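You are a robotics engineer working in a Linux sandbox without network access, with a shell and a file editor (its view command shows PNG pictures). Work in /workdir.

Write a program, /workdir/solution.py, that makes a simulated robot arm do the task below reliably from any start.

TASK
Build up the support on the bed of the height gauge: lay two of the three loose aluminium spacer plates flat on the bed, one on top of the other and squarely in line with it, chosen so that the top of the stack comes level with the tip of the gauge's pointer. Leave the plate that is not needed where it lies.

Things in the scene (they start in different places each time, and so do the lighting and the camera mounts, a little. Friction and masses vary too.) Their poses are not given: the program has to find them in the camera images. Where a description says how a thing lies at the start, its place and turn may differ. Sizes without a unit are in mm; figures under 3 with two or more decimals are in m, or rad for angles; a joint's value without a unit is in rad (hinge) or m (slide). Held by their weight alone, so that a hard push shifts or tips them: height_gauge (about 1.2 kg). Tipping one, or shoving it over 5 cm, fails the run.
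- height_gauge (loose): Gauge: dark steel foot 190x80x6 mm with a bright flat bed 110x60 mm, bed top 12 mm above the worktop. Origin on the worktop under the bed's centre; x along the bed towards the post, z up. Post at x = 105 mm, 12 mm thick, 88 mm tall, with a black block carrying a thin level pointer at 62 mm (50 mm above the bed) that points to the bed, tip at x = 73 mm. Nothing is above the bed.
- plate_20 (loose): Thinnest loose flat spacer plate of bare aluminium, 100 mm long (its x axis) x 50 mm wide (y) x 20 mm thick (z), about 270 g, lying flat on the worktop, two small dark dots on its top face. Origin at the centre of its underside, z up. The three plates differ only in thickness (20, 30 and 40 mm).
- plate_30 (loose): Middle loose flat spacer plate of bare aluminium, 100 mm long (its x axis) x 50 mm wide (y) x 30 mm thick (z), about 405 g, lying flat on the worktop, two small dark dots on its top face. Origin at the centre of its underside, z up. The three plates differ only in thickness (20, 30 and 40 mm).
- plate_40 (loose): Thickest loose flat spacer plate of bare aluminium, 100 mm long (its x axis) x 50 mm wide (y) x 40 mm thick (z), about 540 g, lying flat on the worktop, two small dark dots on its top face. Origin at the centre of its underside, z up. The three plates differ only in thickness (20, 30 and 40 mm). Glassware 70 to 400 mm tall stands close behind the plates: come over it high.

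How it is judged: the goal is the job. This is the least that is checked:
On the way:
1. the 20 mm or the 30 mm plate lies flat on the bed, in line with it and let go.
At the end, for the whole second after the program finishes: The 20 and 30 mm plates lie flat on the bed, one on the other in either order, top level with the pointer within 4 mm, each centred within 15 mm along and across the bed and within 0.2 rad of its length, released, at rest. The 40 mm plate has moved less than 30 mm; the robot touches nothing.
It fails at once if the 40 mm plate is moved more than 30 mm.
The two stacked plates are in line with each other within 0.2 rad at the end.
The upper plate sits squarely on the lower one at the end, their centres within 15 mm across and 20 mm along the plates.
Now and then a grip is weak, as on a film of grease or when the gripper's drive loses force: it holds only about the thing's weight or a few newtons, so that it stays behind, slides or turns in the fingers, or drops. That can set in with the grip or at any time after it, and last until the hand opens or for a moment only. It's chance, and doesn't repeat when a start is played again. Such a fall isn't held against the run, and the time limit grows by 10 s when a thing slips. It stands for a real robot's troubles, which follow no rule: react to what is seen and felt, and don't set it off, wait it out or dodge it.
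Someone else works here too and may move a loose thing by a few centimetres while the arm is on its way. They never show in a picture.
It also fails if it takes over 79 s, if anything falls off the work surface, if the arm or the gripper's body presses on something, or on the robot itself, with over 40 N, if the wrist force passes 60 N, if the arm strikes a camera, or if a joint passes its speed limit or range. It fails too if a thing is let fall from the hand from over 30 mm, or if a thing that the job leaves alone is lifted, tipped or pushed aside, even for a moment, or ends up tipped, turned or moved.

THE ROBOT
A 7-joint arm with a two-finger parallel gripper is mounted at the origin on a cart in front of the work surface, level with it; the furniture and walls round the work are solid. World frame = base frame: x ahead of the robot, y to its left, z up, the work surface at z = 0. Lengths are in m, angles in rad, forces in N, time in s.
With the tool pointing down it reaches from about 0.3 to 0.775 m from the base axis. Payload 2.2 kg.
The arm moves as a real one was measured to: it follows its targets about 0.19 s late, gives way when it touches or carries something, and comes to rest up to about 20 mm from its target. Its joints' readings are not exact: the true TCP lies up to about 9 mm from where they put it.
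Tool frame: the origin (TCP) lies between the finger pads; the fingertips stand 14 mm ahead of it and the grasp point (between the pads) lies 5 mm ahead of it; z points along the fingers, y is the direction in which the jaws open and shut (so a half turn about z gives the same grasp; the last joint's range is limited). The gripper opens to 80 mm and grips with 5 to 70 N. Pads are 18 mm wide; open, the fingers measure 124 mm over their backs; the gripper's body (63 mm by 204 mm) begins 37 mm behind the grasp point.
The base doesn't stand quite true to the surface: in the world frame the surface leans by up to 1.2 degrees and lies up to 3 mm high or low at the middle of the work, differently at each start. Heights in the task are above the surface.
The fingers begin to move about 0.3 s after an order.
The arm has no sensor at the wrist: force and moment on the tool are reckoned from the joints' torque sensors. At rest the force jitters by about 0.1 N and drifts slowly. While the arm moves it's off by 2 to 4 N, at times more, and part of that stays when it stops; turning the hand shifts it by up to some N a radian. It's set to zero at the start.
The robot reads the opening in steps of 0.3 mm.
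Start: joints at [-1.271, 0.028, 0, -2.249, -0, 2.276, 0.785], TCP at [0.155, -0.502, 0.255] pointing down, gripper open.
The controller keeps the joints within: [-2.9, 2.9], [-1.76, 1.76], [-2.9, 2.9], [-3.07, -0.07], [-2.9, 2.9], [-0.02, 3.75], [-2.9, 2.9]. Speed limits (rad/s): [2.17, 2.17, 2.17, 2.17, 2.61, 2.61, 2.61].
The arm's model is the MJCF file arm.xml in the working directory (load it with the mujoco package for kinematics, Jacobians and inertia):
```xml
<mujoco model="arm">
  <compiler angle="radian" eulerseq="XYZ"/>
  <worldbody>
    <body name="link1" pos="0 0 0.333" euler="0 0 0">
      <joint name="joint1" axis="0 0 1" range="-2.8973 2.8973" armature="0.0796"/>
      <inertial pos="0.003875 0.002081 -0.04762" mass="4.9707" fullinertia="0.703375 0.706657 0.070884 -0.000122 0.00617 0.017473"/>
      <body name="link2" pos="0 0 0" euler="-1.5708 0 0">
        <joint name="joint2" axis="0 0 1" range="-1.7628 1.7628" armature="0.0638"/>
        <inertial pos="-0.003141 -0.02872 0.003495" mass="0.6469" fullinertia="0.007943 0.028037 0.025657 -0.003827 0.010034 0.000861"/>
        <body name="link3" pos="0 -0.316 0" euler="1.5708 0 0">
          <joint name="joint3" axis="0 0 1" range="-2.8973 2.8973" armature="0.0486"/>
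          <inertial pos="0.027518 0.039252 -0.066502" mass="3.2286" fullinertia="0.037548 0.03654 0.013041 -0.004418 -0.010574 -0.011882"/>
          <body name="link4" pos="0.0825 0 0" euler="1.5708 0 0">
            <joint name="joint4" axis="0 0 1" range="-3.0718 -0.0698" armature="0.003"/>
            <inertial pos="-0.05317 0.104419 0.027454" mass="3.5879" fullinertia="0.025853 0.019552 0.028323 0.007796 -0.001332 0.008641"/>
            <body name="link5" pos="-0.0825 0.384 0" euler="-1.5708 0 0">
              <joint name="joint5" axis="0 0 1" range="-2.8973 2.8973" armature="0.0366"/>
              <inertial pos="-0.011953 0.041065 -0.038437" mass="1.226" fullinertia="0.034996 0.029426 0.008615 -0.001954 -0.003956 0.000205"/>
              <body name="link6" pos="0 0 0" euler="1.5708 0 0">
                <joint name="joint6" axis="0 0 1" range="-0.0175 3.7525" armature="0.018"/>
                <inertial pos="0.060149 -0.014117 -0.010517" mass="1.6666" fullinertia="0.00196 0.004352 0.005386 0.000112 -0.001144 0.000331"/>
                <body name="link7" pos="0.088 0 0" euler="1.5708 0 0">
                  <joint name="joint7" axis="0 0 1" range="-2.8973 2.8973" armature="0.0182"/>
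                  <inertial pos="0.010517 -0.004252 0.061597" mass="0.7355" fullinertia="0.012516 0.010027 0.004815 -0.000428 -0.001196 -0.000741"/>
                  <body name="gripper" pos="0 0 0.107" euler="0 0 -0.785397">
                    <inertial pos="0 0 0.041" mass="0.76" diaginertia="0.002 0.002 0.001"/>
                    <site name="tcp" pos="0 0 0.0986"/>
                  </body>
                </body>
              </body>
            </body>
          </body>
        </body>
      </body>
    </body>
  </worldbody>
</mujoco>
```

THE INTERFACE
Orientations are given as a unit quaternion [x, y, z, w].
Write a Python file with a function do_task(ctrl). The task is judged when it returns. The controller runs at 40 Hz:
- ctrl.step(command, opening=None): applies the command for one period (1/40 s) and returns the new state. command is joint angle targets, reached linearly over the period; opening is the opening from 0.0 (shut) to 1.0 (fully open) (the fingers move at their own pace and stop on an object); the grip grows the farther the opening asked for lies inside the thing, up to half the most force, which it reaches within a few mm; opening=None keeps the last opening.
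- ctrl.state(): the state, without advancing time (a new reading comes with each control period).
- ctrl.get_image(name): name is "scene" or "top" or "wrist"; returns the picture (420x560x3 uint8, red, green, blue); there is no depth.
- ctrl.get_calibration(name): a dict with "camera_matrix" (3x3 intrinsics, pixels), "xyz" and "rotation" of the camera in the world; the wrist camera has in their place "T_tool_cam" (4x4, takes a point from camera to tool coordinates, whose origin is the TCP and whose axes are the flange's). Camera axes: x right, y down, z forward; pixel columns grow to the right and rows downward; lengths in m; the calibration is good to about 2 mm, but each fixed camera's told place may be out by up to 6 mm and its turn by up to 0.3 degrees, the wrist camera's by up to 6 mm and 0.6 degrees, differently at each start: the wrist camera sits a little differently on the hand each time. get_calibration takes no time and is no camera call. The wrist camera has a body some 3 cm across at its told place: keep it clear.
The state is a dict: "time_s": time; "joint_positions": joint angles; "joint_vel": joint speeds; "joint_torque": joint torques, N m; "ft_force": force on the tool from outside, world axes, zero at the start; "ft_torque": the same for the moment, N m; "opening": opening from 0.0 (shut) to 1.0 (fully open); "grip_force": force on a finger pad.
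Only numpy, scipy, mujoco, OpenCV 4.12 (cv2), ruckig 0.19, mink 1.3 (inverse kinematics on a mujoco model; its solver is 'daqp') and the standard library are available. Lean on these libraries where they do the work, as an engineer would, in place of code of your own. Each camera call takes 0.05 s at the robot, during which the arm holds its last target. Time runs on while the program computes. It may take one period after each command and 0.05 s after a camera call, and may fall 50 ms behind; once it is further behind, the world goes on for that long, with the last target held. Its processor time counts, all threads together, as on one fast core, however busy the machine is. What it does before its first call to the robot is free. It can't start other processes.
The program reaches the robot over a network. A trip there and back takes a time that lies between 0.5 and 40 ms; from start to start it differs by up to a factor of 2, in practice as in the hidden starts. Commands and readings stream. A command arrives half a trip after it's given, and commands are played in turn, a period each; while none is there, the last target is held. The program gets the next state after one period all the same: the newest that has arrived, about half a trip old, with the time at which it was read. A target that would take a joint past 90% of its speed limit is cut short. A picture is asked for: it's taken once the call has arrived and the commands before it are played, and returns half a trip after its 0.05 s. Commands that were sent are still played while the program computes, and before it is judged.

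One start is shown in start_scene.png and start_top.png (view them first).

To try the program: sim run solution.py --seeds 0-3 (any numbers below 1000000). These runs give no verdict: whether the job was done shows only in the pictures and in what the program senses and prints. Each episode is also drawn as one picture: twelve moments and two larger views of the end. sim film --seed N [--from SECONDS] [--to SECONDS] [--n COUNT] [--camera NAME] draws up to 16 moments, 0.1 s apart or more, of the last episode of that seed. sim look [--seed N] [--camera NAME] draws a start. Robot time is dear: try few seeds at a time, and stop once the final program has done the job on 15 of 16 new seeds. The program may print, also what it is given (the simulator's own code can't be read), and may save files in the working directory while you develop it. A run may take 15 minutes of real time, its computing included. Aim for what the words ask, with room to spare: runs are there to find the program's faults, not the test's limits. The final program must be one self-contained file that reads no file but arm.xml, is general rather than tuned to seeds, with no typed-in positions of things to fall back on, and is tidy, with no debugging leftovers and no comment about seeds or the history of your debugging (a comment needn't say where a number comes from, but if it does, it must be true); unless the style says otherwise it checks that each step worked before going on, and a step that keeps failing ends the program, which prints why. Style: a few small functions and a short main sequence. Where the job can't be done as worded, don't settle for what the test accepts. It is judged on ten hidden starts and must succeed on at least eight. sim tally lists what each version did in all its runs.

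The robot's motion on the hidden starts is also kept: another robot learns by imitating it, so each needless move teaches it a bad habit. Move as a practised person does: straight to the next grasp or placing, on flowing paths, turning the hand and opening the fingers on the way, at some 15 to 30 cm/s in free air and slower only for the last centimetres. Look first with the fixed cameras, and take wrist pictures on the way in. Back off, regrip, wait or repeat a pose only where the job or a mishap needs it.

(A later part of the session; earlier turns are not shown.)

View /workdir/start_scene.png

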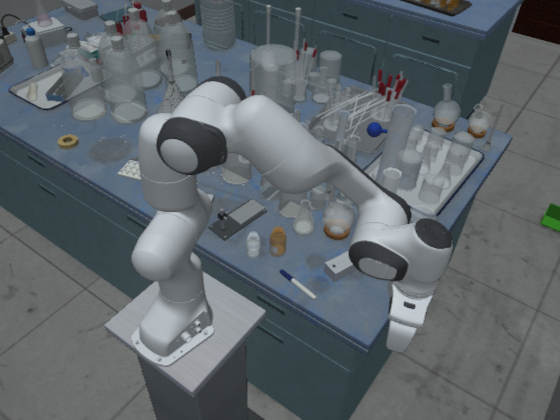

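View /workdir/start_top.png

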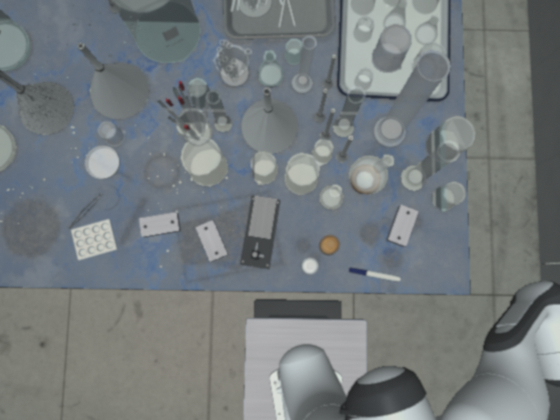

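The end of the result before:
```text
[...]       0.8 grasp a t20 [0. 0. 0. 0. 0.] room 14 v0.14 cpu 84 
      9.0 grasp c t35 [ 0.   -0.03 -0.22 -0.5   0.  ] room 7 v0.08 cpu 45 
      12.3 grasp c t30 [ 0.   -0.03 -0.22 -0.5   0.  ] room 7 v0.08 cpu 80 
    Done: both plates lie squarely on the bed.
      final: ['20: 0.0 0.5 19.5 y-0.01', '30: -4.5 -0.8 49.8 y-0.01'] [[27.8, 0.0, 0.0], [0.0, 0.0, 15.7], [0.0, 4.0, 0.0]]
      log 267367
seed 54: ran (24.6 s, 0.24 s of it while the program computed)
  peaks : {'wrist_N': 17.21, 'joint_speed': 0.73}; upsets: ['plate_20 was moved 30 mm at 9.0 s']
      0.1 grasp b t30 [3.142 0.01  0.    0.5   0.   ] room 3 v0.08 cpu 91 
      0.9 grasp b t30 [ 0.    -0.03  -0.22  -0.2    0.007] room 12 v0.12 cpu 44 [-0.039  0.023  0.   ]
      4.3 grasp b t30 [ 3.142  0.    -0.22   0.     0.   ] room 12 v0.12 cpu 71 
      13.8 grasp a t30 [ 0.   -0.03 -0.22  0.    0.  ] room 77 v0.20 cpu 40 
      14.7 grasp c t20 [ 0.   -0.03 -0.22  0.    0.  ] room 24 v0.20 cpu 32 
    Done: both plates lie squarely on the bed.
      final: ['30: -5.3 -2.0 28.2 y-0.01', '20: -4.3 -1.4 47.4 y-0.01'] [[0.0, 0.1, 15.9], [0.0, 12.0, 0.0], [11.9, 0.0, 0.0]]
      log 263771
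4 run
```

```bash
cd /workdir && wc -l solution.py; awk 'length>120' solution.py | wc -l; sed -n '1,60p;305,680p' solution.py
```

```bash
cd /workdir && sed -n '680,1100p' solution.py
```

```text
1005 solution.py
8
"""Stack the two spacer plates that reach the height gauge's pointer on the gauge's bed.

The top camera finds the gauge, the plates and the clutter. The wrist camera, on the way in,
follows them and reads each plate's thickness off its side faces. A thing's frame lies at the
centre of its top face (the bed's, for the gauge); a hand pose is [x, y, z, yaw, pitch, roll].
"""
from collections import deque
from itertools import permutations, product

import cv2
import mink
import mujoco
import numpy as np
from ruckig import ControlInterface, InputParameter, OutputParameter, Ruckig, Synchronization
from scipy.ndimage import gaussian_filter1d, label
from scipy.spatial.transform import Rotation

cv2.setNumThreads(1)

LENGTH, WIDTH = 0.100, 0.050
THICKNESSES = np.array([0.020, 0.030, 0.040])
BED_HEIGHT, POINTER_ABOVE_BED = 0.012, 0.050
PLATE_WEIGHT_PER_METRE = 132.0
SPARE = THICKNESSES.sum() - POINTER_ABOVE_BED
# Solid parts of the gauge (foot, bed, pointer, post): centre x, half length, half width, top.
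GAUGE_BOXES = [(0.039, 0.095, 0.040, -0.006), (0, 0.055, 0.030, 0),
               (0.088, 0.015, 0.004, 0.054), (0.105, 0.012, 0.027, 0.076)]
WORK_CENTRE, WORK_HALF, CELL = np.array([0.46, 0.0, 0.0]), np.array([0.22, 0.60]), 0.0025

DT = 0.025
FULL_GAP, TIP, HALF_PAD, GRASP_POINT = 0.080, 0.014, 0.009, 0.005
GRIP = 0.45                  # opening asked for to grip a plate with full force
PRESS = 15.0                 # force on a plate that is being slid
CARRY_HEIGHT = 0.140         # of the lowest point of hand and plate
LANE = 0.38                  # long moves pass this far from the robot, in front of the glassware
ROOM = 0.012                 # clearance wanted round the hand
FAST, STUDY, VERTICAL, CAREFUL, DRAG, TOUCH = 0.26, 0.20, 0.20, 0.08, 0.10, 0.03
TURN_RATES = np.array([1.4, 0.6, 0.6])
JOINT_SPEEDS = np.array([2.17, 2.17, 2.17, 2.17, 2.61, 2.61, 2.61])
ACCELERATION = np.array([0.9, 0.9, 0.9, 4.5, 1.8, 1.8])
PICTURE_AGE = 0.057          # of a wrist picture, against the reading that follows it
SAG = 0.022                  # the hand droops by this angle more than the joints tell
WRIST = 0.2056               # moments are read about a point this far behind the TCP
# The arm's servo, fitted to recorded motion: springs and dampers at the joints and at the tool.
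JOINT_STIFFNESS = np.array([49, 38, 50, 29, 37, 49, 11.6])
JOINT_DAMPING = np.array([6.3, 7.7, 5.8, 6.0, 3.1, 4.9, 1.3])
TOOL_STIFFNESS, TOOL_DAMPING = np.repeat([316, 17], 3), np.repeat([24, 2.2], 3)
JOINT_FRICTION = np.array([1.06, 1.03, 0.89, 0.93, 0.90, 1.30, 0.58])
JOINT_BIAS = np.array([0.35, 1.6, -0.33, -0.58, 0.09, 0.32, 0.0])
DELAY_PERIODS = 4
DOWN = np.diag([1.0, -1.0, -1.0, 1.0])
MAX_TRIES = 10


class Mishap(Exception):
    """A step went wrong in a way that another try may mend."""


class GiveUp(Exception):
    """The job cannot be finished."""
# ---------------------------------------------------------------- the arm

class Arm:
    """Follows jerk-limited hand motion, making up for the joints' lag, stiction and sag."""

    def __init__(self, ctrl):
        model = mujoco.MjModel.from_xml_path("arm.xml")
        model.jnt_range += [0.08, -0.08]
        model.jnt_range[4] = [-1.3, 1.3]      # so that the wrist cannot flip over
        self.ctrl, self.state = ctrl, ctrl.state()
        q = self.state["joint_positions"]
        self.planned, self.measured = mink.Configuration(model, q), mink.Configuration(model, q)
        upright = mink.PostureTask(model, [0, 0, 0.015, 0, 0.012, 0, 0], gain=0.05)
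        upright.set_target(np.zeros(7))
        self.tasks = [mink.FrameTask("tcp", "site", 1.0, 0.3), upright]
        self.limits = [mink.ConfigurationLimit(model),
                       mink.VelocityLimit(model, {f"joint{k}": 0.65 * v for k, v in enumerate(JOINT_SPEEDS, 1)})]
        self.ruckig, self.motion, self.output = Ruckig(6, DT), InputParameter(6), OutputParameter(6)
        self.motion.control_interface, self.motion.synchronization = ControlInterface.Velocity, Synchronization.No
        self.motion.max_acceleration, self.motion.max_jerk = ACCELERATION, 10 * ACCELERATION
        self.plan, self.states = deque([q], DELAY_PERIODS + 1), deque([self.state], 12)
        self.trim, self.sliding, self.missed, self.load = -JOINT_BIAS, np.zeros(7), 0, 0.0
        self.targets, self.opening = q, 1.0
        self.halt()
        self.home = self.hand

    @property
    def time(self):
        return self.state["time_s"]

    @property
    def gap(self):
        return self.state["opening"] * FULL_GAP

    @property
    def hand(self):
        """The hand pose now asked for."""
        return np.array(self.motion.current_position)

    def tool(self, age=0.0):
        """The measured tool transform, `age` seconds before the newest reading."""
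        times = [s["time_s"] for s in self.states]
        joints = np.array([s["joint_positions"] for s in self.states])
        self.measured.update(np.array([np.interp(self.time - age, times, q) for q in joints.T]))
        return self.measured.get_transform_frame_to_world("tcp", "site").as_matrix()

    def tool_at_picture(self):
        """The tool transform when the last picture was taken, sag included."""
        T = self.tool(PICTURE_AGE)
        sideways = np.cross([0, 0, 1], T[:3, 3])
        T[:3, :3] = Rotation.from_rotvec(SAG * sideways / np.linalg.norm(sideways)).as_matrix() @ T[:3, :3]
        return T

    def felt(self, reading="ft_force"):
        """The change in the force (or moment) on the tool over the last moments."""
        values = np.array([s[reading] for s in self.states])
        return values[-2:].mean(0) - values[:6].mean(0)

    def holding(self):
        return self.gap > WIDTH - 0.005

    def solve(self):
        """Joint angles for the hand pose now asked for."""
        self.tasks[0].set_target(mink.SE3.from_matrix(pose(self.hand[:3], *self.hand[3:]) @ DOWN))
        self.planned.integrate_inplace(mink.solve_ik(self.planned, self.tasks, DT, "daqp", 1e-4, limits=self.limits), DT)
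        return self.planned.q

    def halt(self):
        """Stop where the hand is."""
        self.motion.current_position = self.goal = hand_pose(self.tool())
        self.motion.current_velocity = self.motion.current_acceleration = [0.0] * 6
        self.planned.update(np.clip(self.state["joint_positions"], *self.planned.model.jnt_range.T))
        self.plan.extend([self.solve()] * self.plan.maxlen)

    def advance(self, speed, vertical_speed):
        """Plan one more period: head straight for the goal, braking as it nears."""
        way = self.goal - self.hand
        distance = np.r_[[np.hypot(*way[:2])] * 2, abs(way[2:])] + 1e-9
        limit = [speed, speed, vertical_speed, *TURN_RATES]
        pace = np.min([limit, np.sqrt(0.75 * ACCELERATION * distance), 6 * distance], axis=0)
        velocity = way / distance * pace
        to_tool = (pose(0, *self.hand[3:]) @ DOWN)[:3, :3].T
        twist = np.r_[to_tool @ velocity[:3], to_tool[:, 2] * velocity[3]]
        joint_speeds = np.linalg.lstsq(self.planned.get_frame_jacobian("tcp", "site"), twist, rcond=None)[0]
        self.motion.target_velocity = velocity / max(1, (abs(joint_speeds) / JOINT_SPEEDS).max() / 0.55)
        self.ruckig.update(self.motion, self.output)
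        self.output.pass_to_input(self.motion)
        self.plan.append(self.solve())

    def command(self):
        """The joint targets that make the servo's springs pull the arm along the plan."""
        J = self.planned.get_frame_jacobian("tcp", "site")
        stiffness = np.diag(JOINT_STIFFNESS) + J.T * TOOL_STIFFNESS @ J
        damping = np.diag(JOINT_DAMPING) + J.T * TOOL_DAMPING @ J
        velocity = (self.plan[-1] - self.plan[-2]) / DT
        acceleration = (self.plan[-1] - 2 * self.plan[-2] + self.plan[-3]) / DT ** 2
        error = np.clip(self.plan[0] - self.state["joint_positions"], -0.012, 0.012)
        self.sliding = np.clip(self.sliding + 300 * DT * (velocity + 4 * error), -1, 1)
        self.trim = np.clip(self.trim + 2 * DT * stiffness @ error, -6, 6)
        torque = (self.planned.get_inertia_matrix() @ acceleration + damping @ velocity
                  + 0.85 * JOINT_FRICTION * self.sliding + self.trim - self.load * J[2])
        return self.plan[-1] + np.linalg.solve(stiffness, torque)

    def step(self, goal, speed=FAST, vertical_speed=VERTICAL):
        """Move for one period towards the hand pose `goal`, making up the periods that a picture took."""
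        self.goal = goal
        for _ in range(1 + self.missed):
            self.advance(speed, vertical_speed)
        change = self.command() - self.targets
        self.targets = self.targets + change / max(1, (abs(change) / JOINT_SPEEDS).max() / (0.8 * DT))
        self.state, self.missed = self.ctrl.step(self.targets, self.opening), 0
        self.states.append(self.state)

    def wait(self, until, timeout):
        """Keep heading for the last goal until the condition holds; False if it does not in time."""
        end = self.time + timeout
        while not until() and self.time < end:
            self.step(self.goal)
        return until()

    def picture(self, camera):
        image, calibration, before = self.ctrl.get_image(camera), self.ctrl.get_calibration(camera), self.time
        self.state = self.ctrl.state()
        self.states.append(self.state)
        self.missed = min(round((self.time - before) / DT), 3)
        if camera != "wrist":
            T = pose(calibration["xyz"])
            T[:3, :3] = Rotation.from_quat(calibration["rotation"]).as_matrix()
            return View(image, calibration["camera_matrix"], T)
        tool = self.tool_at_picture()
        view = View(image, calibration["camera_matrix"], tool @ calibration["T_tool_cam"])
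        view.clear[385:] = 0
        for finger in fingers(self.gap):
            view.block(apply(tool, np.vstack([finger, finger - [0, 0, 0.015]])), 12)
        return view


# ---------------------------------------------------------------- what lies on the bench

class Thing:
    """The gauge or a plate, with what is known of it."""

    def __init__(self, model, T):
        self.model, self.T = model, T
        self.seen_at = -np.inf            # when the wrist camera last fixed its pose
        self.let_go_at = -np.inf          # when it last left the fingers
        self.mapped = T[:3, 3]            # its place among the clutter, as the top camera has it
        self.drift = np.zeros(3)          # where the wrist camera puts it, less that place
        self.votes, self.read_from = np.zeros(len(THICKNESSES)), np.zeros(3)
        self.thickness, self.needed, self.spare = THICKNESSES.mean(), False, False

    def see(self, T, time):
        """Take a new pose; a small change is put down to the cameras, a jump to a real move."""
        shift = T[:3, 3] - self.T[:3, 3]
        if self.seen_at > 0 and np.hypot(*shift[:2]) > 0.012:
            self.mapped = self.mapped + shift
        elif self.seen_at > 0:
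            T[2, 3] -= shift[2] / 2       # heights are the noisiest, so they are averaged
        if np.hypot(*shift[:2]) < 0.010 or np.hypot(*(T[:3, 3] - self.mapped)[:2]) < 0.018:
            self.drift = T[:3, 3] - self.mapped
        self.T, self.seen_at = T, time

    def read_thickness(self, view):
        """Add the view's votes, unless it only repeats the last one."""
        if np.linalg.norm(view.eye - self.read_from) > 0.012:
            self.votes, self.read_from = self.votes + thickness_votes(view, self.T), view.eye

    def is_over(self, lower):
        x, y, z = apply(np.linalg.inv(lower.T), self.T[None, :3, 3])[0]
        return abs(x) < 0.07 and abs(y) < 0.04 and z > 0.008

    def is_square_on(self, lower, allowed):
        T = np.linalg.inv(lower.T) @ self.T
        return abs(T[:2, 3]).max() < allowed and abs(wrap(yaw_of(T), np.pi)) < 0.12 and T[2, 2] > np.cos(0.08)


class Bench:
    """The gauge, the plates and the clutter, kept up to date from the pictures."""

    def __init__(self, arm):
        self.arm, self.looked_at = arm, 0.0
        self.target, self.held, self.in_hand, self.gap_seen = None, None, None, 0.0
        view = arm.picture("top")
        gauge = locate_anywhere(view, GAUGE, WORK_CENTRE + [0, 0, BED_HEIGHT], WORK_HALF, 2)[0]
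        view.block(apply(gauge[0], GAUGE[:, :3]), 1)
        plates = locate_anywhere(view, PLATE, WORK_CENTRE + [0, 0, THICKNESSES.mean()], WORK_HALF, 5)[:3]
        if min(matched for _, matched, _ in [gauge, *plates]) < 0.55:
            raise GiveUp("the top camera does not show the gauge and three plates")
        self.gauge, self.plates = Thing(GAUGE, gauge[0]), [Thing(PLATE, fit[0]) for fit in plates]
        for plate in self.plates:
            view.block(apply(plate.T, plate_corners(plate.thickness)), 1)
        self.clutter, self.things, self.stack = clutter_distance(view), [self.gauge, *self.plates], [self.gauge]
        arm.missed = 0

    def glance(self, period):
        if self.arm.time - self.looked_at > period:
            self.look()

    def look(self):
        """Take a wrist picture and update whatever it shows."""
        view, self.looked_at = self.arm.picture("wrist"), self.arm.time
        clear, before = view.clear, {thing: thing.T for thing in self.stack}
        if self.held:
            self.check_held(view)
        for thing in sorted(self.things, key=lambda thing: -thing.T[2, 3]):
            view.clear = clear.copy()
            for other in self.plates:
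                if other is not thing and (other is self.held or other.is_over(thing)):
                    view.block(apply(other.T, plate_corners(other.thickness)), 4)
            if thing is not self.held:
                self.follow(view, thing)
        self.infer_hidden(before)
        self.identify()
        if not self.held:
            self.check_stack()

    def infer_hidden(self, before):
        """Hidden parts of the stack move with a part that shows; things not yet seen share a seen one's drift."""
        shown = [thing for thing in self.things if thing.seen_at == self.looked_at]
        moves = [thing.T @ np.linalg.inv(before[thing]) for thing in self.stack if thing in shown]
        for thing in self.things:
            if thing in self.stack and thing not in shown and moves:
                thing.T = moves[0] @ thing.T
            elif thing.seen_at < 0 and shown:
                thing.drift = min(shown, key=lambda other: np.linalg.norm(other.mapped - thing.mapped)).drift * [1, 1, 0]
                thing.T = pose(thing.mapped + thing.drift, yaw_of(thing.T))

    def follow(self, view, thing):
        """Update a thing's pose and thickness votes, if enough of it shows."""
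        if sample(view.clear, view.project(apply(thing.T, thing.model[None, :, :3]))).mean() < 0.25:
            return
        T, matched, seen = locate(view, thing.model, thing.T)
        unmoved = np.linalg.norm(T[:3, 3] - thing.T[:3, 3]) < 0.012
        if matched > max(0.6 * seen, 0.25 if unmoved else 0.38) and not self.is_another(thing, T):
            thing.see(T, self.looked_at)
            if thing is not self.gauge and seen > 0.4 and not thing.is_over(self.gauge):
                thing.read_thickness(view)

    def check_held(self, view):
        """Measure how the plate sits in the fingers, in which it may have slid, swung or come square."""
        tool, model, with_swing = self.arm.tool_at_picture(), self.held.model, [0, 1, 2, 4, 5]
        unswung = refine(view, model, tool @ self.in_hand, [0, 1, 2, 5])
        T, matched, seen = refine(view, model, unswung[0], with_swing)
        if matched < 0.8 * seen:
            fits = [refine(view, model, tool @ guess, with_swing) for guess in slipped_poses(self.in_hand)]
            T, matched, seen = refine(view, model, max(fits, key=lambda fit: fit[1])[0], with_swing)
        elif abs(T[:3, 0] @ unswung[0][:3, 2]) < 0.12:       # too small a swing to tell from noise
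            T, matched, seen = unswung
        if matched > max(0.8 * seen, 0.15):
            self.in_hand = np.linalg.inv(tool) @ T
        self.held.T, self.gap_seen = tool @ self.in_hand, self.arm.gap

    def identify(self):
        """Share the three thicknesses out among the plates in the ways that fit the votes."""
        orders = np.array(list(permutations(range(3))))
        scores = sum(plate.votes[ranks] for plate, ranks in zip(self.plates, orders.T))
        for plate, possible in zip(self.plates, THICKNESSES[orders[scores >= scores.max() - 5].T]):
            spare = np.isclose(possible, SPARE)
            plate.thickness, plate.needed, plate.spare = possible.mean(), not spare.any(), spare.all()

    def sinking_speed(self, tool, near, room):
        """How fast the hand may come down to this pose: gently if it passes close by something."""
        glass = self.glass_room(apply(tool, BODY), near)
        return CAREFUL if room < 0.5 * ROOM else np.interp(glass, [0.008, 0.020], [CAREFUL, VERTICAL])

    def is_another(self, thing, T):
        """Whether a fit for this thing has in fact found one of the others."""
        return any(np.linalg.norm(other.T[:3, 3] - T[:3, 3]) < 0.012 for other in self.things if other is not thing)

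    def find_fallen(self, plate, camera, reach):
        """Search for a plate that may lie any way round, either side up, aslant or on something."""
        view, fits = self.arm.picture(camera), []
        free = [0, 1, 2, 3, 4, 5] if camera == "wrist" else [0, 1, 5]
        for model, support in product([PLATE, UNDERSIDE], [0, BED_HEIGHT, SPARE]):
            centre = np.append(plate.T[:2, 3], self.gauge.T[2, 3] - BED_HEIGHT + support + plate.thickness)
            for T, _, _ in locate_anywhere(view, model, centre, reach, 3, free):
                T, matched, seen = refine(view, model, T, free)
                apart = min(np.hypot(*(other.T - T)[:2, 3]) for other in self.plates if other is not plate)
                if matched > max(0.8 * seen, 0.6) and not self.is_another(plate, T) and (camera == "wrist" or apart > 0.04):
                    fits.append((matched * len(model), model, T))
        if fits:
            _, plate.model, T = max(fits, key=lambda fit: fit[0])
            plate.see(T if T[2, 2] < np.cos(0.08) else pose(T[:3, 3], yaw_of(T)), self.arm.time)
            self.check_stack()
        self.arm.missed = 0
        return bool(fits)

    def on_gauge(self):
        """The plates over the gauge's bed, lowest first."""
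        return sorted((p for p in self.plates if p.is_over(self.gauge)), key=lambda p: p.T[2, 3])

    def check_stack(self):
        """Work out which plates lie squarely on the bed and on each other."""
        stack = [self.gauge]
        for plate in self.on_gauge():
            allowed = 0.012 if plate in self.stack else 0.009
            if not (plate.seen_at > plate.let_go_at and plate.is_square_on(stack[-1], allowed)
                    and plate.is_square_on(self.gauge, 0.012)):
                break
            stack.append(plate)
        self.stack = stack

    def finished(self):
        return len(self.stack) == 3

    def next_plate(self):
        """A plate lying badly on the gauge, or else the nearest that may be needed."""
        loose = [p for p in self.plates if p not in self.stack and not p.spare]
        askew = [p for p in self.on_gauge() if p in loose]
        if len(askew) > 1:
            raise GiveUp("the lower plate has been knocked askew under the upper one")
        return min(askew or loose, key=lambda p: np.linalg.norm(p.T[:2, 3] - self.arm.hand[:2]))

    def note_bump(self, near):
        """If it was the hand's body that touched something by the thing `near`, map that spot as clutter."""
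        tool = self.arm.tool()
        levers = (BODY + [0, 0, WRIST]) @ tool[:3, :3].T
        point = BODY[np.linalg.norm(np.cross(levers, self.arm.felt()) - self.arm.felt("ft_torque"), axis=1).argmin()]
        if abs(point[1]) > 0.06:
            spot = apply(tool, point[None])[0] - near.drift - WORK_CENTRE
            cells = np.moveaxis(np.indices(self.clutter.shape), 0, -1) * CELL - WORK_HALF
            self.clutter = np.minimum(self.clutter, np.linalg.norm(cells - spot[:2], axis=-1) - 0.015)

    def glass_room(self, points, near):
        """Least clearance of each set of points from the clutter round the thing `near`."""
        cells = (points[..., :2] - near.drift[:2] - WORK_CENTRE[:2] + WORK_HALF) / CELL
        cells = np.clip(np.round(cells).astype(int), 0, np.array(self.clutter.shape) - 1)
        return self.clutter[cells[..., 0], cells[..., 1]].min(-1)

    def room(self, points, near, ignore):
        """The same, from the gauge and the plates as well."""
        room = self.glass_room(points, near)
        for thing in self.things:
            if thing is not ignore and np.linalg.norm(thing.T[:2, 3] - near.T[:2, 3]) < 0.25:
                x, y, z = np.moveaxis(apply(np.linalg.inv(thing.T), points), -1, 0).astype(np.float32)
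                for centre, half_x, half_y, top in GAUGE_BOXES if thing is self.gauge else [(0, LENGTH / 2, WIDTH / 2, 0)]:
                    outside = np.maximum(abs(x - centre) - half_x, abs(y) - half_y)
                    room = np.minimum(room, np.maximum(outside, 2 * (z - top)).min(-1))
        return room


# ---------------------------------------------------------------- choosing grasps

# Ways to grasp a plate across its width. To keep clear of clutter the hand may move along the plate,
# lean, turn a little askew, or come down to one side so that the closing jaws draw the plate over.
GRASPS = np.array(list(product([0, np.pi], np.arange(-3, 4) * 0.01, np.arange(-2, 3) * 0.22,
                               np.arange(-5, 6) * 0.1, [-0.007, 0, 0.007])))
# Ways to set it down: either end first, and flat or, beside glassware, rolled onto one long edge.
SET_DOWNS = np.array(list(product([0, np.pi], np.arange(-4, 5) * 0.1)))


def reach_cost(tools):
    """Huge where the arm is out of reach or a wrist joint nears the end of its range."""
    radius = np.linalg.norm(tools[..., :2, 3], axis=-1)
    outward = (tools[..., :2, 2] * tools[..., :2, 3]).sum(-1) / radius       # how far the fingers point away from the robot
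    last_joint = hand_pose(tools)[..., 3] - np.arctan2(tools[..., 1, 3], tools[..., 0, 3]) - np.pi / 4
    return 1e3 * ((abs(last_joint) > 2.5) | (radius - WRIST * outward > 0.775) | (radius < 0.3) | (outward > 0.6 * radius))


def turn_cost(tools, yaw_before):
    return 0.4 * abs(hand_pose(tools)[..., 3] - yaw_before)


def crowding(room):
    return (np.maximum(ROOM - room, 0) / 0.004) ** 2


def seat(bench, plate):
    """The plate's pose on top of the stack, halfway between that and the bed's line."""
    top = np.linalg.inv(bench.gauge.T) @ bench.stack[-1].T
    return bench.gauge.T @ pose(top[:3, 3] * [0.5, 0.5, 1] + [0, 0, plate.thickness], wrap(yaw_of(top), np.pi) / 2)


def set_down_poses(bench, plate, in_hand):
    """Tool poses at which the plate touches its seat, for each of SET_DOWNS."""
    swing = np.arcsin(in_hand[..., 2, 0])
```

```text
    swing = np.arcsin(in_hand[..., 2, 0])
    flip, roll = SET_DOWNS.T
    # A plate that has swung farther in the fingers than the hand can lean goes down end first.
    tilted = pose(0, flip, (swing - np.clip(swing, -0.5, 0.5))[..., None], roll) @ pose([0, 0, plate.thickness])
    tilted[..., 2, 3] -= plate.thickness + apply(tilted, plate_corners(plate.thickness))[..., 2].min(-1)
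    return seat(bench, plate) @ tilted @ np.linalg.inv(in_hand)[..., None, :, :]


def set_down_costs(bench, plate, tools):
    """Cost of each of those tool poses, and the room it leaves round the hand."""
    room = bench.room(apply(tools, BODY), bench.gauge, plate)
    off_centre = abs((np.linalg.inv(seat(bench, plate)) @ tools)[..., 0, 3])
    rolling = abs(SET_DOWNS[:, 1]) / 0.03 * (1 + (off_centre / 0.02) ** 2)      # a plate rolled by one end may twist
    return rolling + crowding(room) + reach_cost(tools), room


def grip_poses(thickness, along, lean, skew):
    """Tool poses in the plate's frame, with the fingertips well down its sides."""
    grips = pose(0, 0, lean) @ pose([0, 0, GRASP_POINT], skew) @ DOWN
    grips[:, :3, 3] = np.outer(along, [1, 0, 0]) - GRASP_POINT * grips[:, :3, 2]
    lowest = apply(grips, np.vstack(fingers(FULL_GAP)))[..., 2].min(1)
    grips[:, 2, 3] -= lowest + np.interp(thickness, [0.025, 0.030], [0.014, 0.021])
    return grips


def onward_cost(bench, plate, yaws):
    """For each of GRASPS, the cost of its best set-down, once the jaws have squared the plate."""
    holds, hold = np.unique(GRASPS[:, 1:3], axis=0, return_inverse=True)
    tools = set_down_poses(bench, plate, np.linalg.inv(grip_poses(plate.thickness, *holds.T, 0.0)))
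    turns = 0.4 * abs(hand_pose(tools)[hold, :, 3] - yaws[:, None])
    twisting = np.outer(GRASPS[:, 3], SET_DOWNS[:, 1]) ** 2 / 0.03 ** 2      # a plate rolled askew twists
    return (set_down_costs(bench, plate, tools)[0][hold] + turns + twisting).min(1)


class Grasp:
    """The plainest of GRASPS that leaves the hand room, at the plate and at the gauge.

    If none does, it is a press on top of the plate, by which to drag it through `shift` first.
    """

    def __init__(self, bench, plate, before):
        self.plate, self.planned_for, self.knowledge = plate, plate.T, (plate.thickness, plate.seen_at > 0)
        flip, along, lean, skew, aside = GRASPS.T
        span = WIDTH / np.cos(skew) + 2 * HALF_PAD * np.tan(abs(skew)) + 2 * abs(aside)
        gaps = np.minimum(span + 0.022, FULL_GAP)
        grips = grip_poses(plate.thickness, along, lean, skew)
        on_plate = pose(0, flip) @ grips @ pose(np.outer(aside, [0, 1, 0]), 0 * aside)
        tools = plate.T @ on_plate
        cost = ((along / 0.015) ** 2 + (lean / 0.22) ** 2 + (skew / 0.14) ** 2 + abs(aside) / 0.010
                + (along * skew / 0.006) ** 2
                + 1e3 * (span > FULL_GAP - 0.010) + reach_cost(tools) + turn_cost(tools, bench.arm.hand[3])
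                + onward_cost(bench, plate, hand_pose(tools)[:, 3]))
        if before and before.plate is plate:
            cost[before.choice] -= 2      # no change of mind for a small gain
        self.choice, self.room = roomiest(bench, plate, tools, gaps, cost)
        self.on_plate, self.in_hand, self.gap = on_plate[self.choice], np.linalg.inv(grips[self.choice]), gaps[self.choice]
        self.shift = None
        if self.room < 0 and not plate.is_over(bench.gauge):
            self.on_plate, self.room = press_pose(bench, plate)
            self.shift, self.gap = way_out(bench, plate, plate.T @ self.on_plate), 0.016
        self.sinking = bench.sinking_speed(plate.T @ self.on_plate, plate, self.room)

    def suits(self, plate):
        change = np.linalg.inv(self.planned_for) @ plate.T
        return (plate is self.plate and self.knowledge == (plate.thickness, plate.seen_at > 0)
                and np.hypot(*change[:2, 3]) < 0.012 and abs(yaw_of(change)) < 0.1)


def roomiest(bench, plate, tools, gaps, cost):
    """Index and room of the grasp that costs least with its crowding; cheap ones are tried first."""
    room, total = np.zeros(len(cost)), np.full(len(cost), np.inf)
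    for batch in np.array_split(np.argsort(cost), 12):
        if cost[batch[0]] < total.min():
            hand = np.concatenate([np.broadcast_to(BODY, (len(batch), *BODY.shape)), *fingers(gaps[batch])], 1)
            room[batch] = bench.room(apply(tools[batch], hand), plate, plate)
            total[batch] = cost[batch] + crowding(room[batch])
    return total.argmin(), room[total.argmin()]


def press_pose(bench, plate):
    """The roomiest tool pose, in the plate's frame, with the fingertips just over its top; and its room."""
    x, y, yaw = grid([-0.02, 0, 0.02], [-0.01, 0, 0.01], np.arange(24) * np.pi / 12).T
    presses = pose(np.c_[x, y, np.full_like(x, TIP + 0.004)], yaw) @ DOWN
    tools = plate.T @ presses
    room = bench.room(apply(tools, BODY), plate, plate)
    best = np.argmin(np.hypot(x, 2 * y) / 0.02 + crowding(room) + reach_cost(tools) + 2 * turn_cost(tools, bench.arm.hand[3]))
    return presses[best], room[best]


def way_out(bench, plate, tool):
    """The shortest clear slide, not away from the robot, after which a plain grasp has room."""
    angles, lengths = np.array(list(product(np.linspace(0.5, 1.5, 13) * np.pi, [0.03, 0.045, 0.06, 0.08]))).T
    shifts = pose(np.c_[lengths * np.cos(angles), lengths * np.sin(angles), 0 * angles], 0 * angles)
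    moving = np.vstack([apply(plate.T, UNDERSIDE[:, :3] - [0, 0, plate.thickness]), apply(tool, BODY)])
    grasps = shifts @ plate.T @ DOWN
    cost = lengths / 0.02 + crowding(bench.room(apply(grasps, BODY), plate, plate) - 0.005) + reach_cost(shifts @ tool)
    for share in (0.3, 0.6, 1.0):
        cost += crowding(bench.room(moving + share * shifts[:, None, :3, 3], plate, plate))
    return shifts[cost.argmin(), :3, 3]


# ---------------------------------------------------------------- moving

def steer(arm, goal, cruise, sinking=VERTICAL, speed=FAST):
    """One period of the flowing path to `goal`: up to the cruise height, across, and straight down.

    Returns whether the hand is in line over the goal.
    """
    now, via = arm.hand, goal.copy()
    height, away = now[2] - goal[2], np.linalg.norm(goal[:2] - now[:2])
    turning = (abs(goal[3:] - now[3:]) / TURN_RATES).max()
    lagging = np.linalg.norm(goal[:2] - arm.tool()[:2, 3]) - 0.005 if height > 0.028 else 0
    off_line = max(away - 0.004, 0.14 * (turning - 0.05), min(lagging, 0.001), 0)
    tight = sinking <= CAREFUL
    if off_line > (0.015 if tight else 0.05):
        via[2] = np.clip(cruise + 0.4 * (away - 0.08), cruise, max(now[2], cruise))
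        if now[2] < cruise - 0.025:
            via[3:] = now[3:]
        if now[2] < cruise - 0.055:
            via[:2] = now[:2]
    elif off_line > 0:
        via[2] = max(min(goal[2] + 0.032 + (6 if tight else 1.5) * off_line, cruise), goal[2])
    if away > 0.12 and now[2] >= cruise - 0.055:
        via[:2] = now[:2] + (goal[:2] - now[:2]) * 0.12 / away
        via[0] = min(via[0], np.interp(away, [0.12, 0.24], [max(goal[0], via[0]), LANE]))
        via[:2] *= max(1, (LANE - 0.02) / np.linalg.norm(via[:2]))
    if turning > 0.15:                    # the turn is to be over before the hand gets there
        speed = np.clip((away - 0.04) / turning, 0.05, speed)
    sinking = np.clip(3.5 * (height - 0.002), TOUCH, sinking if now[2] < cruise + 0.01 else VERTICAL)
    arm.step(via, speed, VERTICAL if via[2] > now[2] else sinking)
    return off_line == 0


def travel(arm, goal):
    deadline = arm.time + 8
    while not steer(arm, goal, goal[2]) or abs(arm.hand[2] - goal[2]) > 0.003:
        if arm.time > deadline:
            raise GiveUp("the arm does not get where it is sent")


def study_pose(arm, plate, goal, aside):
    """Where to head while the plate may yet be the spare one, so that a side face shows at a slant.

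    The camera sees little ahead of the hand, so the hand is not yet turned to face the plate.
    If the way in has not been enough, the hand moves `aside`, towards the robot.
    """
    way = goal[:2] - arm.hand[:2]
    yaw = arm.goal[3] if aside or abs(wrap(np.arctan2(way[1], way[0]) - goal[3])) < 1.1 else goal[3]
    if aside:
        places = apply(pose(plate.T[:3, 3], yaw), np.array([[0.08, 0, 0], [-0.05, 0.12, 0], [-0.05, -0.12, 0]]))
        goal = places[np.argsort(places[:, 0])[(aside - 1) % 2]]
    return np.r_[goal[:2], CARRY_HEIGHT + TIP, yaw, 0, 0]


def descend_on_plate(bench):
    """Go to the next plate, making sure of it on the way, and straddle it.

    Returns the grasp, or None if a better look on the way shows that the stack is good as it is.
    """
    arm, grasp, cruise, deadline = bench.arm, None, CARRY_HEIGHT + TIP, bench.arm.time + 16
    asides = dict.fromkeys(bench.plates, 0)
    while not bench.finished():
        if arm.time > deadline:
            raise GiveUp("the wrist camera cannot make out the next plate")
        plate = bench.target = bench.next_plate()
        if not (grasp and grasp.suits(plate)):
            grasp = Grasp(bench, plate, grasp)
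            arm.opening = grasp.gap / FULL_GAP
        goal = hand_pose(plate.T @ grasp.on_plate)
        height = arm.hand[2] - goal[2]
        studying = not plate.needed and np.linalg.norm(goal[:2] - arm.hand[:2]) < 0.26
        if not plate.needed:
            goal = study_pose(arm, plate, goal, asides[plate])
            asides[plate] += np.linalg.norm(goal[:2] - arm.hand[:2]) < 0.015
        elif arm.time - plate.seen_at > 1.0 and height > 0.07:
            goal[2] = cruise
        lined_up = steer(arm, goal, cruise, grasp.sinking, STUDY if studying else FAST)
        if lined_up and height < 0.006:
            return grasp
        if np.linalg.norm(arm.felt()) > 7:
            bench.note_bump(plate)
            raise Mishap("the hand bumped into something on its way to a plate")
        if height > 0.04 or not lined_up:
            bench.glance(0.15 if studying else 0.3)
    return None


def grip(bench, grasp):
    arm = bench.arm
    arm.opening = GRIP
    if not arm.wait(lambda: arm.state["grip_force"] > 20 and arm.holding(), 1.2):
        raise Mishap("the fingers did not get a firm grip")
    bench.held, bench.in_hand = grasp.plate, grasp.in_hand
    arm.load = PLATE_WEIGHT_PER_METRE * grasp.plate.thickness


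def drag(bench, shift):
    """Press the fingertips on the plate under them and slide it into the clear."""
    arm, plate, floor = bench.arm, bench.target, bench.arm.hand - [0, 0, 0.025, 0, 0, 0]
    while arm.felt()[2] < 4:
        if arm.hand[2] < floor[2] + 0.002:
            raise Mishap("the fingertips did not meet the plate")
        arm.step(floor, vertical_speed=TOUCH)
    arm.halt()
    arm.load, goal = -PRESS, arm.hand + np.r_[shift, 0, 0, 0]
    while abs(goal - arm.hand).max() > 0.002:
        arm.step(goal, DRAG)
        if np.linalg.norm(arm.felt()[:2]) > 25:
            raise Mishap("the plate stuck while it was being slid")
    arm.load = 0.0
    plate.see(pose(shift) @ plate.T, plate.seen_at)
    rise_and_look(bench)


def descend_on_stack(bench):
    """Carry the plate in hand to the stack and lower it until it is felt to touch."""
    arm, plate, deadline, choice = bench.arm, bench.held, bench.arm.time + 14, None
    while arm.time < deadline:
        tools = set_down_poses(bench, plate, bench.in_hand)
        if choice is None or arm.time == bench.looked_at:
            costs, rooms = set_down_costs(bench, plate, tools)
            choice = np.argmin(costs + turn_cost(tools, arm.hand[3]) - 4 * (np.arange(len(costs)) == choice))
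        goal = hand_pose(tools[choice])
        height = arm.hand[2] - goal[2]
        cruise = CARRY_HEIGHT + goal[2] - bench.stack[-1].T[2, 3]
        goal[2] = min(goal[2], arm.hand[2] - 0.006)
        lined_up = steer(arm, goal, cruise, bench.sinking_speed(tools[choice], bench.gauge, rooms[choice]))
        if not arm.holding():
            raise Mishap("the plate slipped from the fingers")
        if lined_up and height < 0.015 and (arm.felt()[2] > 4 or height < -0.020):
            return arm.halt()
        if np.linalg.norm(arm.felt()) > (20 if arm.goal[2] > arm.hand[2] + 0.03 else 11):
            bench.note_bump(bench.gauge)
            raise Mishap("the plate or the hand bumped into something on its way to the stack")
        if abs(arm.gap - bench.gap_seen) > 0.001:        # the plate has shifted in the fingers
            bench.glance(0.1)
        elif height > 0.035 or not lined_up:
            unseen = arm.time - bench.stack[-1].seen_at > 1 and 0.03 < np.linalg.norm(goal[:2] - arm.hand[:2]) < 0.16
            bench.glance(0.15 if unseen else 0.3)
    raise GiveUp("the plate did not reach the stack")


def let_go(bench, expected):
    """Open the fingers enough to free the plate, which should then lie at the `expected` pose."""
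    arm, plate = bench.arm, bench.target
    rolled = abs(arm.hand[5]) > 0.15      # the plate then leans on a finger until it lies flat
    gap = FULL_GAP if rolled else min(max(arm.gap, WIDTH) + 0.022, FULL_GAP)
    arm.opening, arm.load = gap / FULL_GAP, 0.0
    if not arm.wait(lambda: arm.gap > gap - (0.002 if rolled else 0.012), 1.5):
        raise GiveUp("the fingers do not open")
    plate.T, plate.let_go_at, bench.held = expected, arm.time, None


def rise_and_look(bench):
    """Draw the open hand straight up until it is clear and has seen where the plate lies."""
    arm, plate, start, goal = bench.arm, bench.target, bench.arm.time, bench.arm.hand
    goal[2] = max(goal[2], CARRY_HEIGHT + TIP)
    bench.looked_at, deadline = start + 0.2, start + 1.0 + (goal[2] - arm.hand[2]) / VERTICAL
    while plate.seen_at < start or arm.hand[2] < goal[2] - 0.05:
        arm.step(goal)
        bench.glance(0.3)
        if arm.time > deadline:
            return find_again(bench, plate)


def find_again(bench, plate):
    """Look for a plate that is not where it was expected: from high over it, then with the top camera."""
    arm = bench.arm
    travel(arm, np.r_[arm.hand[:2], 0.24, arm.hand[3], 0, 0])
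    if not bench.find_fallen(plate, "wrist", 0.15):
        travel(arm, arm.home)
        if not bench.find_fallen(plate, "top", 0.3):
            raise GiveUp("a fallen plate is nowhere to be seen lying flat")


def place(bench):
    descend_on_stack(bench)
    let_go(bench, seat(bench, bench.held))
    rise_and_look(bench)
    if bench.target not in bench.stack:
        print(f"At {bench.arm.time:.1f} s the plate is not seen to lie squarely on the stack.")


def recover(bench):
    """Get the hand clear after a mishap and, unless the plate is still in hand, find it."""
    arm, plate = bench.arm, bench.target
    arm.halt()
    if bench.held and arm.holding():
        return travel(arm, np.r_[arm.hand[:2], max(arm.hand[2], CARRY_HEIGHT) + 0.02, arm.hand[3:]])
    if bench.held:
        floor = bench.stack[-1].T[2, 3] if plate.is_over(bench.gauge) else bench.gauge.T[2, 3] - BED_HEIGHT
        let_go(bench, pose([*plate.T[:2, 3], floor + plate.thickness], yaw_of(plate.T)))
    elif arm.opening == GRIP:
        let_go(bench, plate.T)
    arm.load = 0.0
    rise_and_look(bench)


def build_stack(bench):
    for _ in range(MAX_TRIES):
        try:
            grasp = None if bench.held else descend_on_plate(bench)
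            if grasp and grasp.shift is not None:
                drag(bench, grasp.shift)
            elif grasp:
                grip(bench, grasp)
            if bench.held:
                place(bench)
        except Mishap as mishap:
            print(f"At {bench.arm.time:.1f} s {mishap}.")
            recover(bench)
        if bench.finished():
            return
    raise GiveUp("too many tries went wrong")


def do_task(ctrl):
    arm = Arm(ctrl)
    try:
        build_stack(Bench(arm))
        print("Done: both plates lie squarely on the bed.")
    except GiveUp as reason:
        print(f"Stopping: {reason}.")
    arm.goal[[0, 1, 3, 4, 5]] = arm.hand[[0, 1, 3, 4, 5]]
    arm.goal[2] = max(arm.hand[2], CARRY_HEIGHT + TIP)
    arm.wait(lambda: abs(arm.goal - arm.hand).max() < 0.002, 1.5)
```

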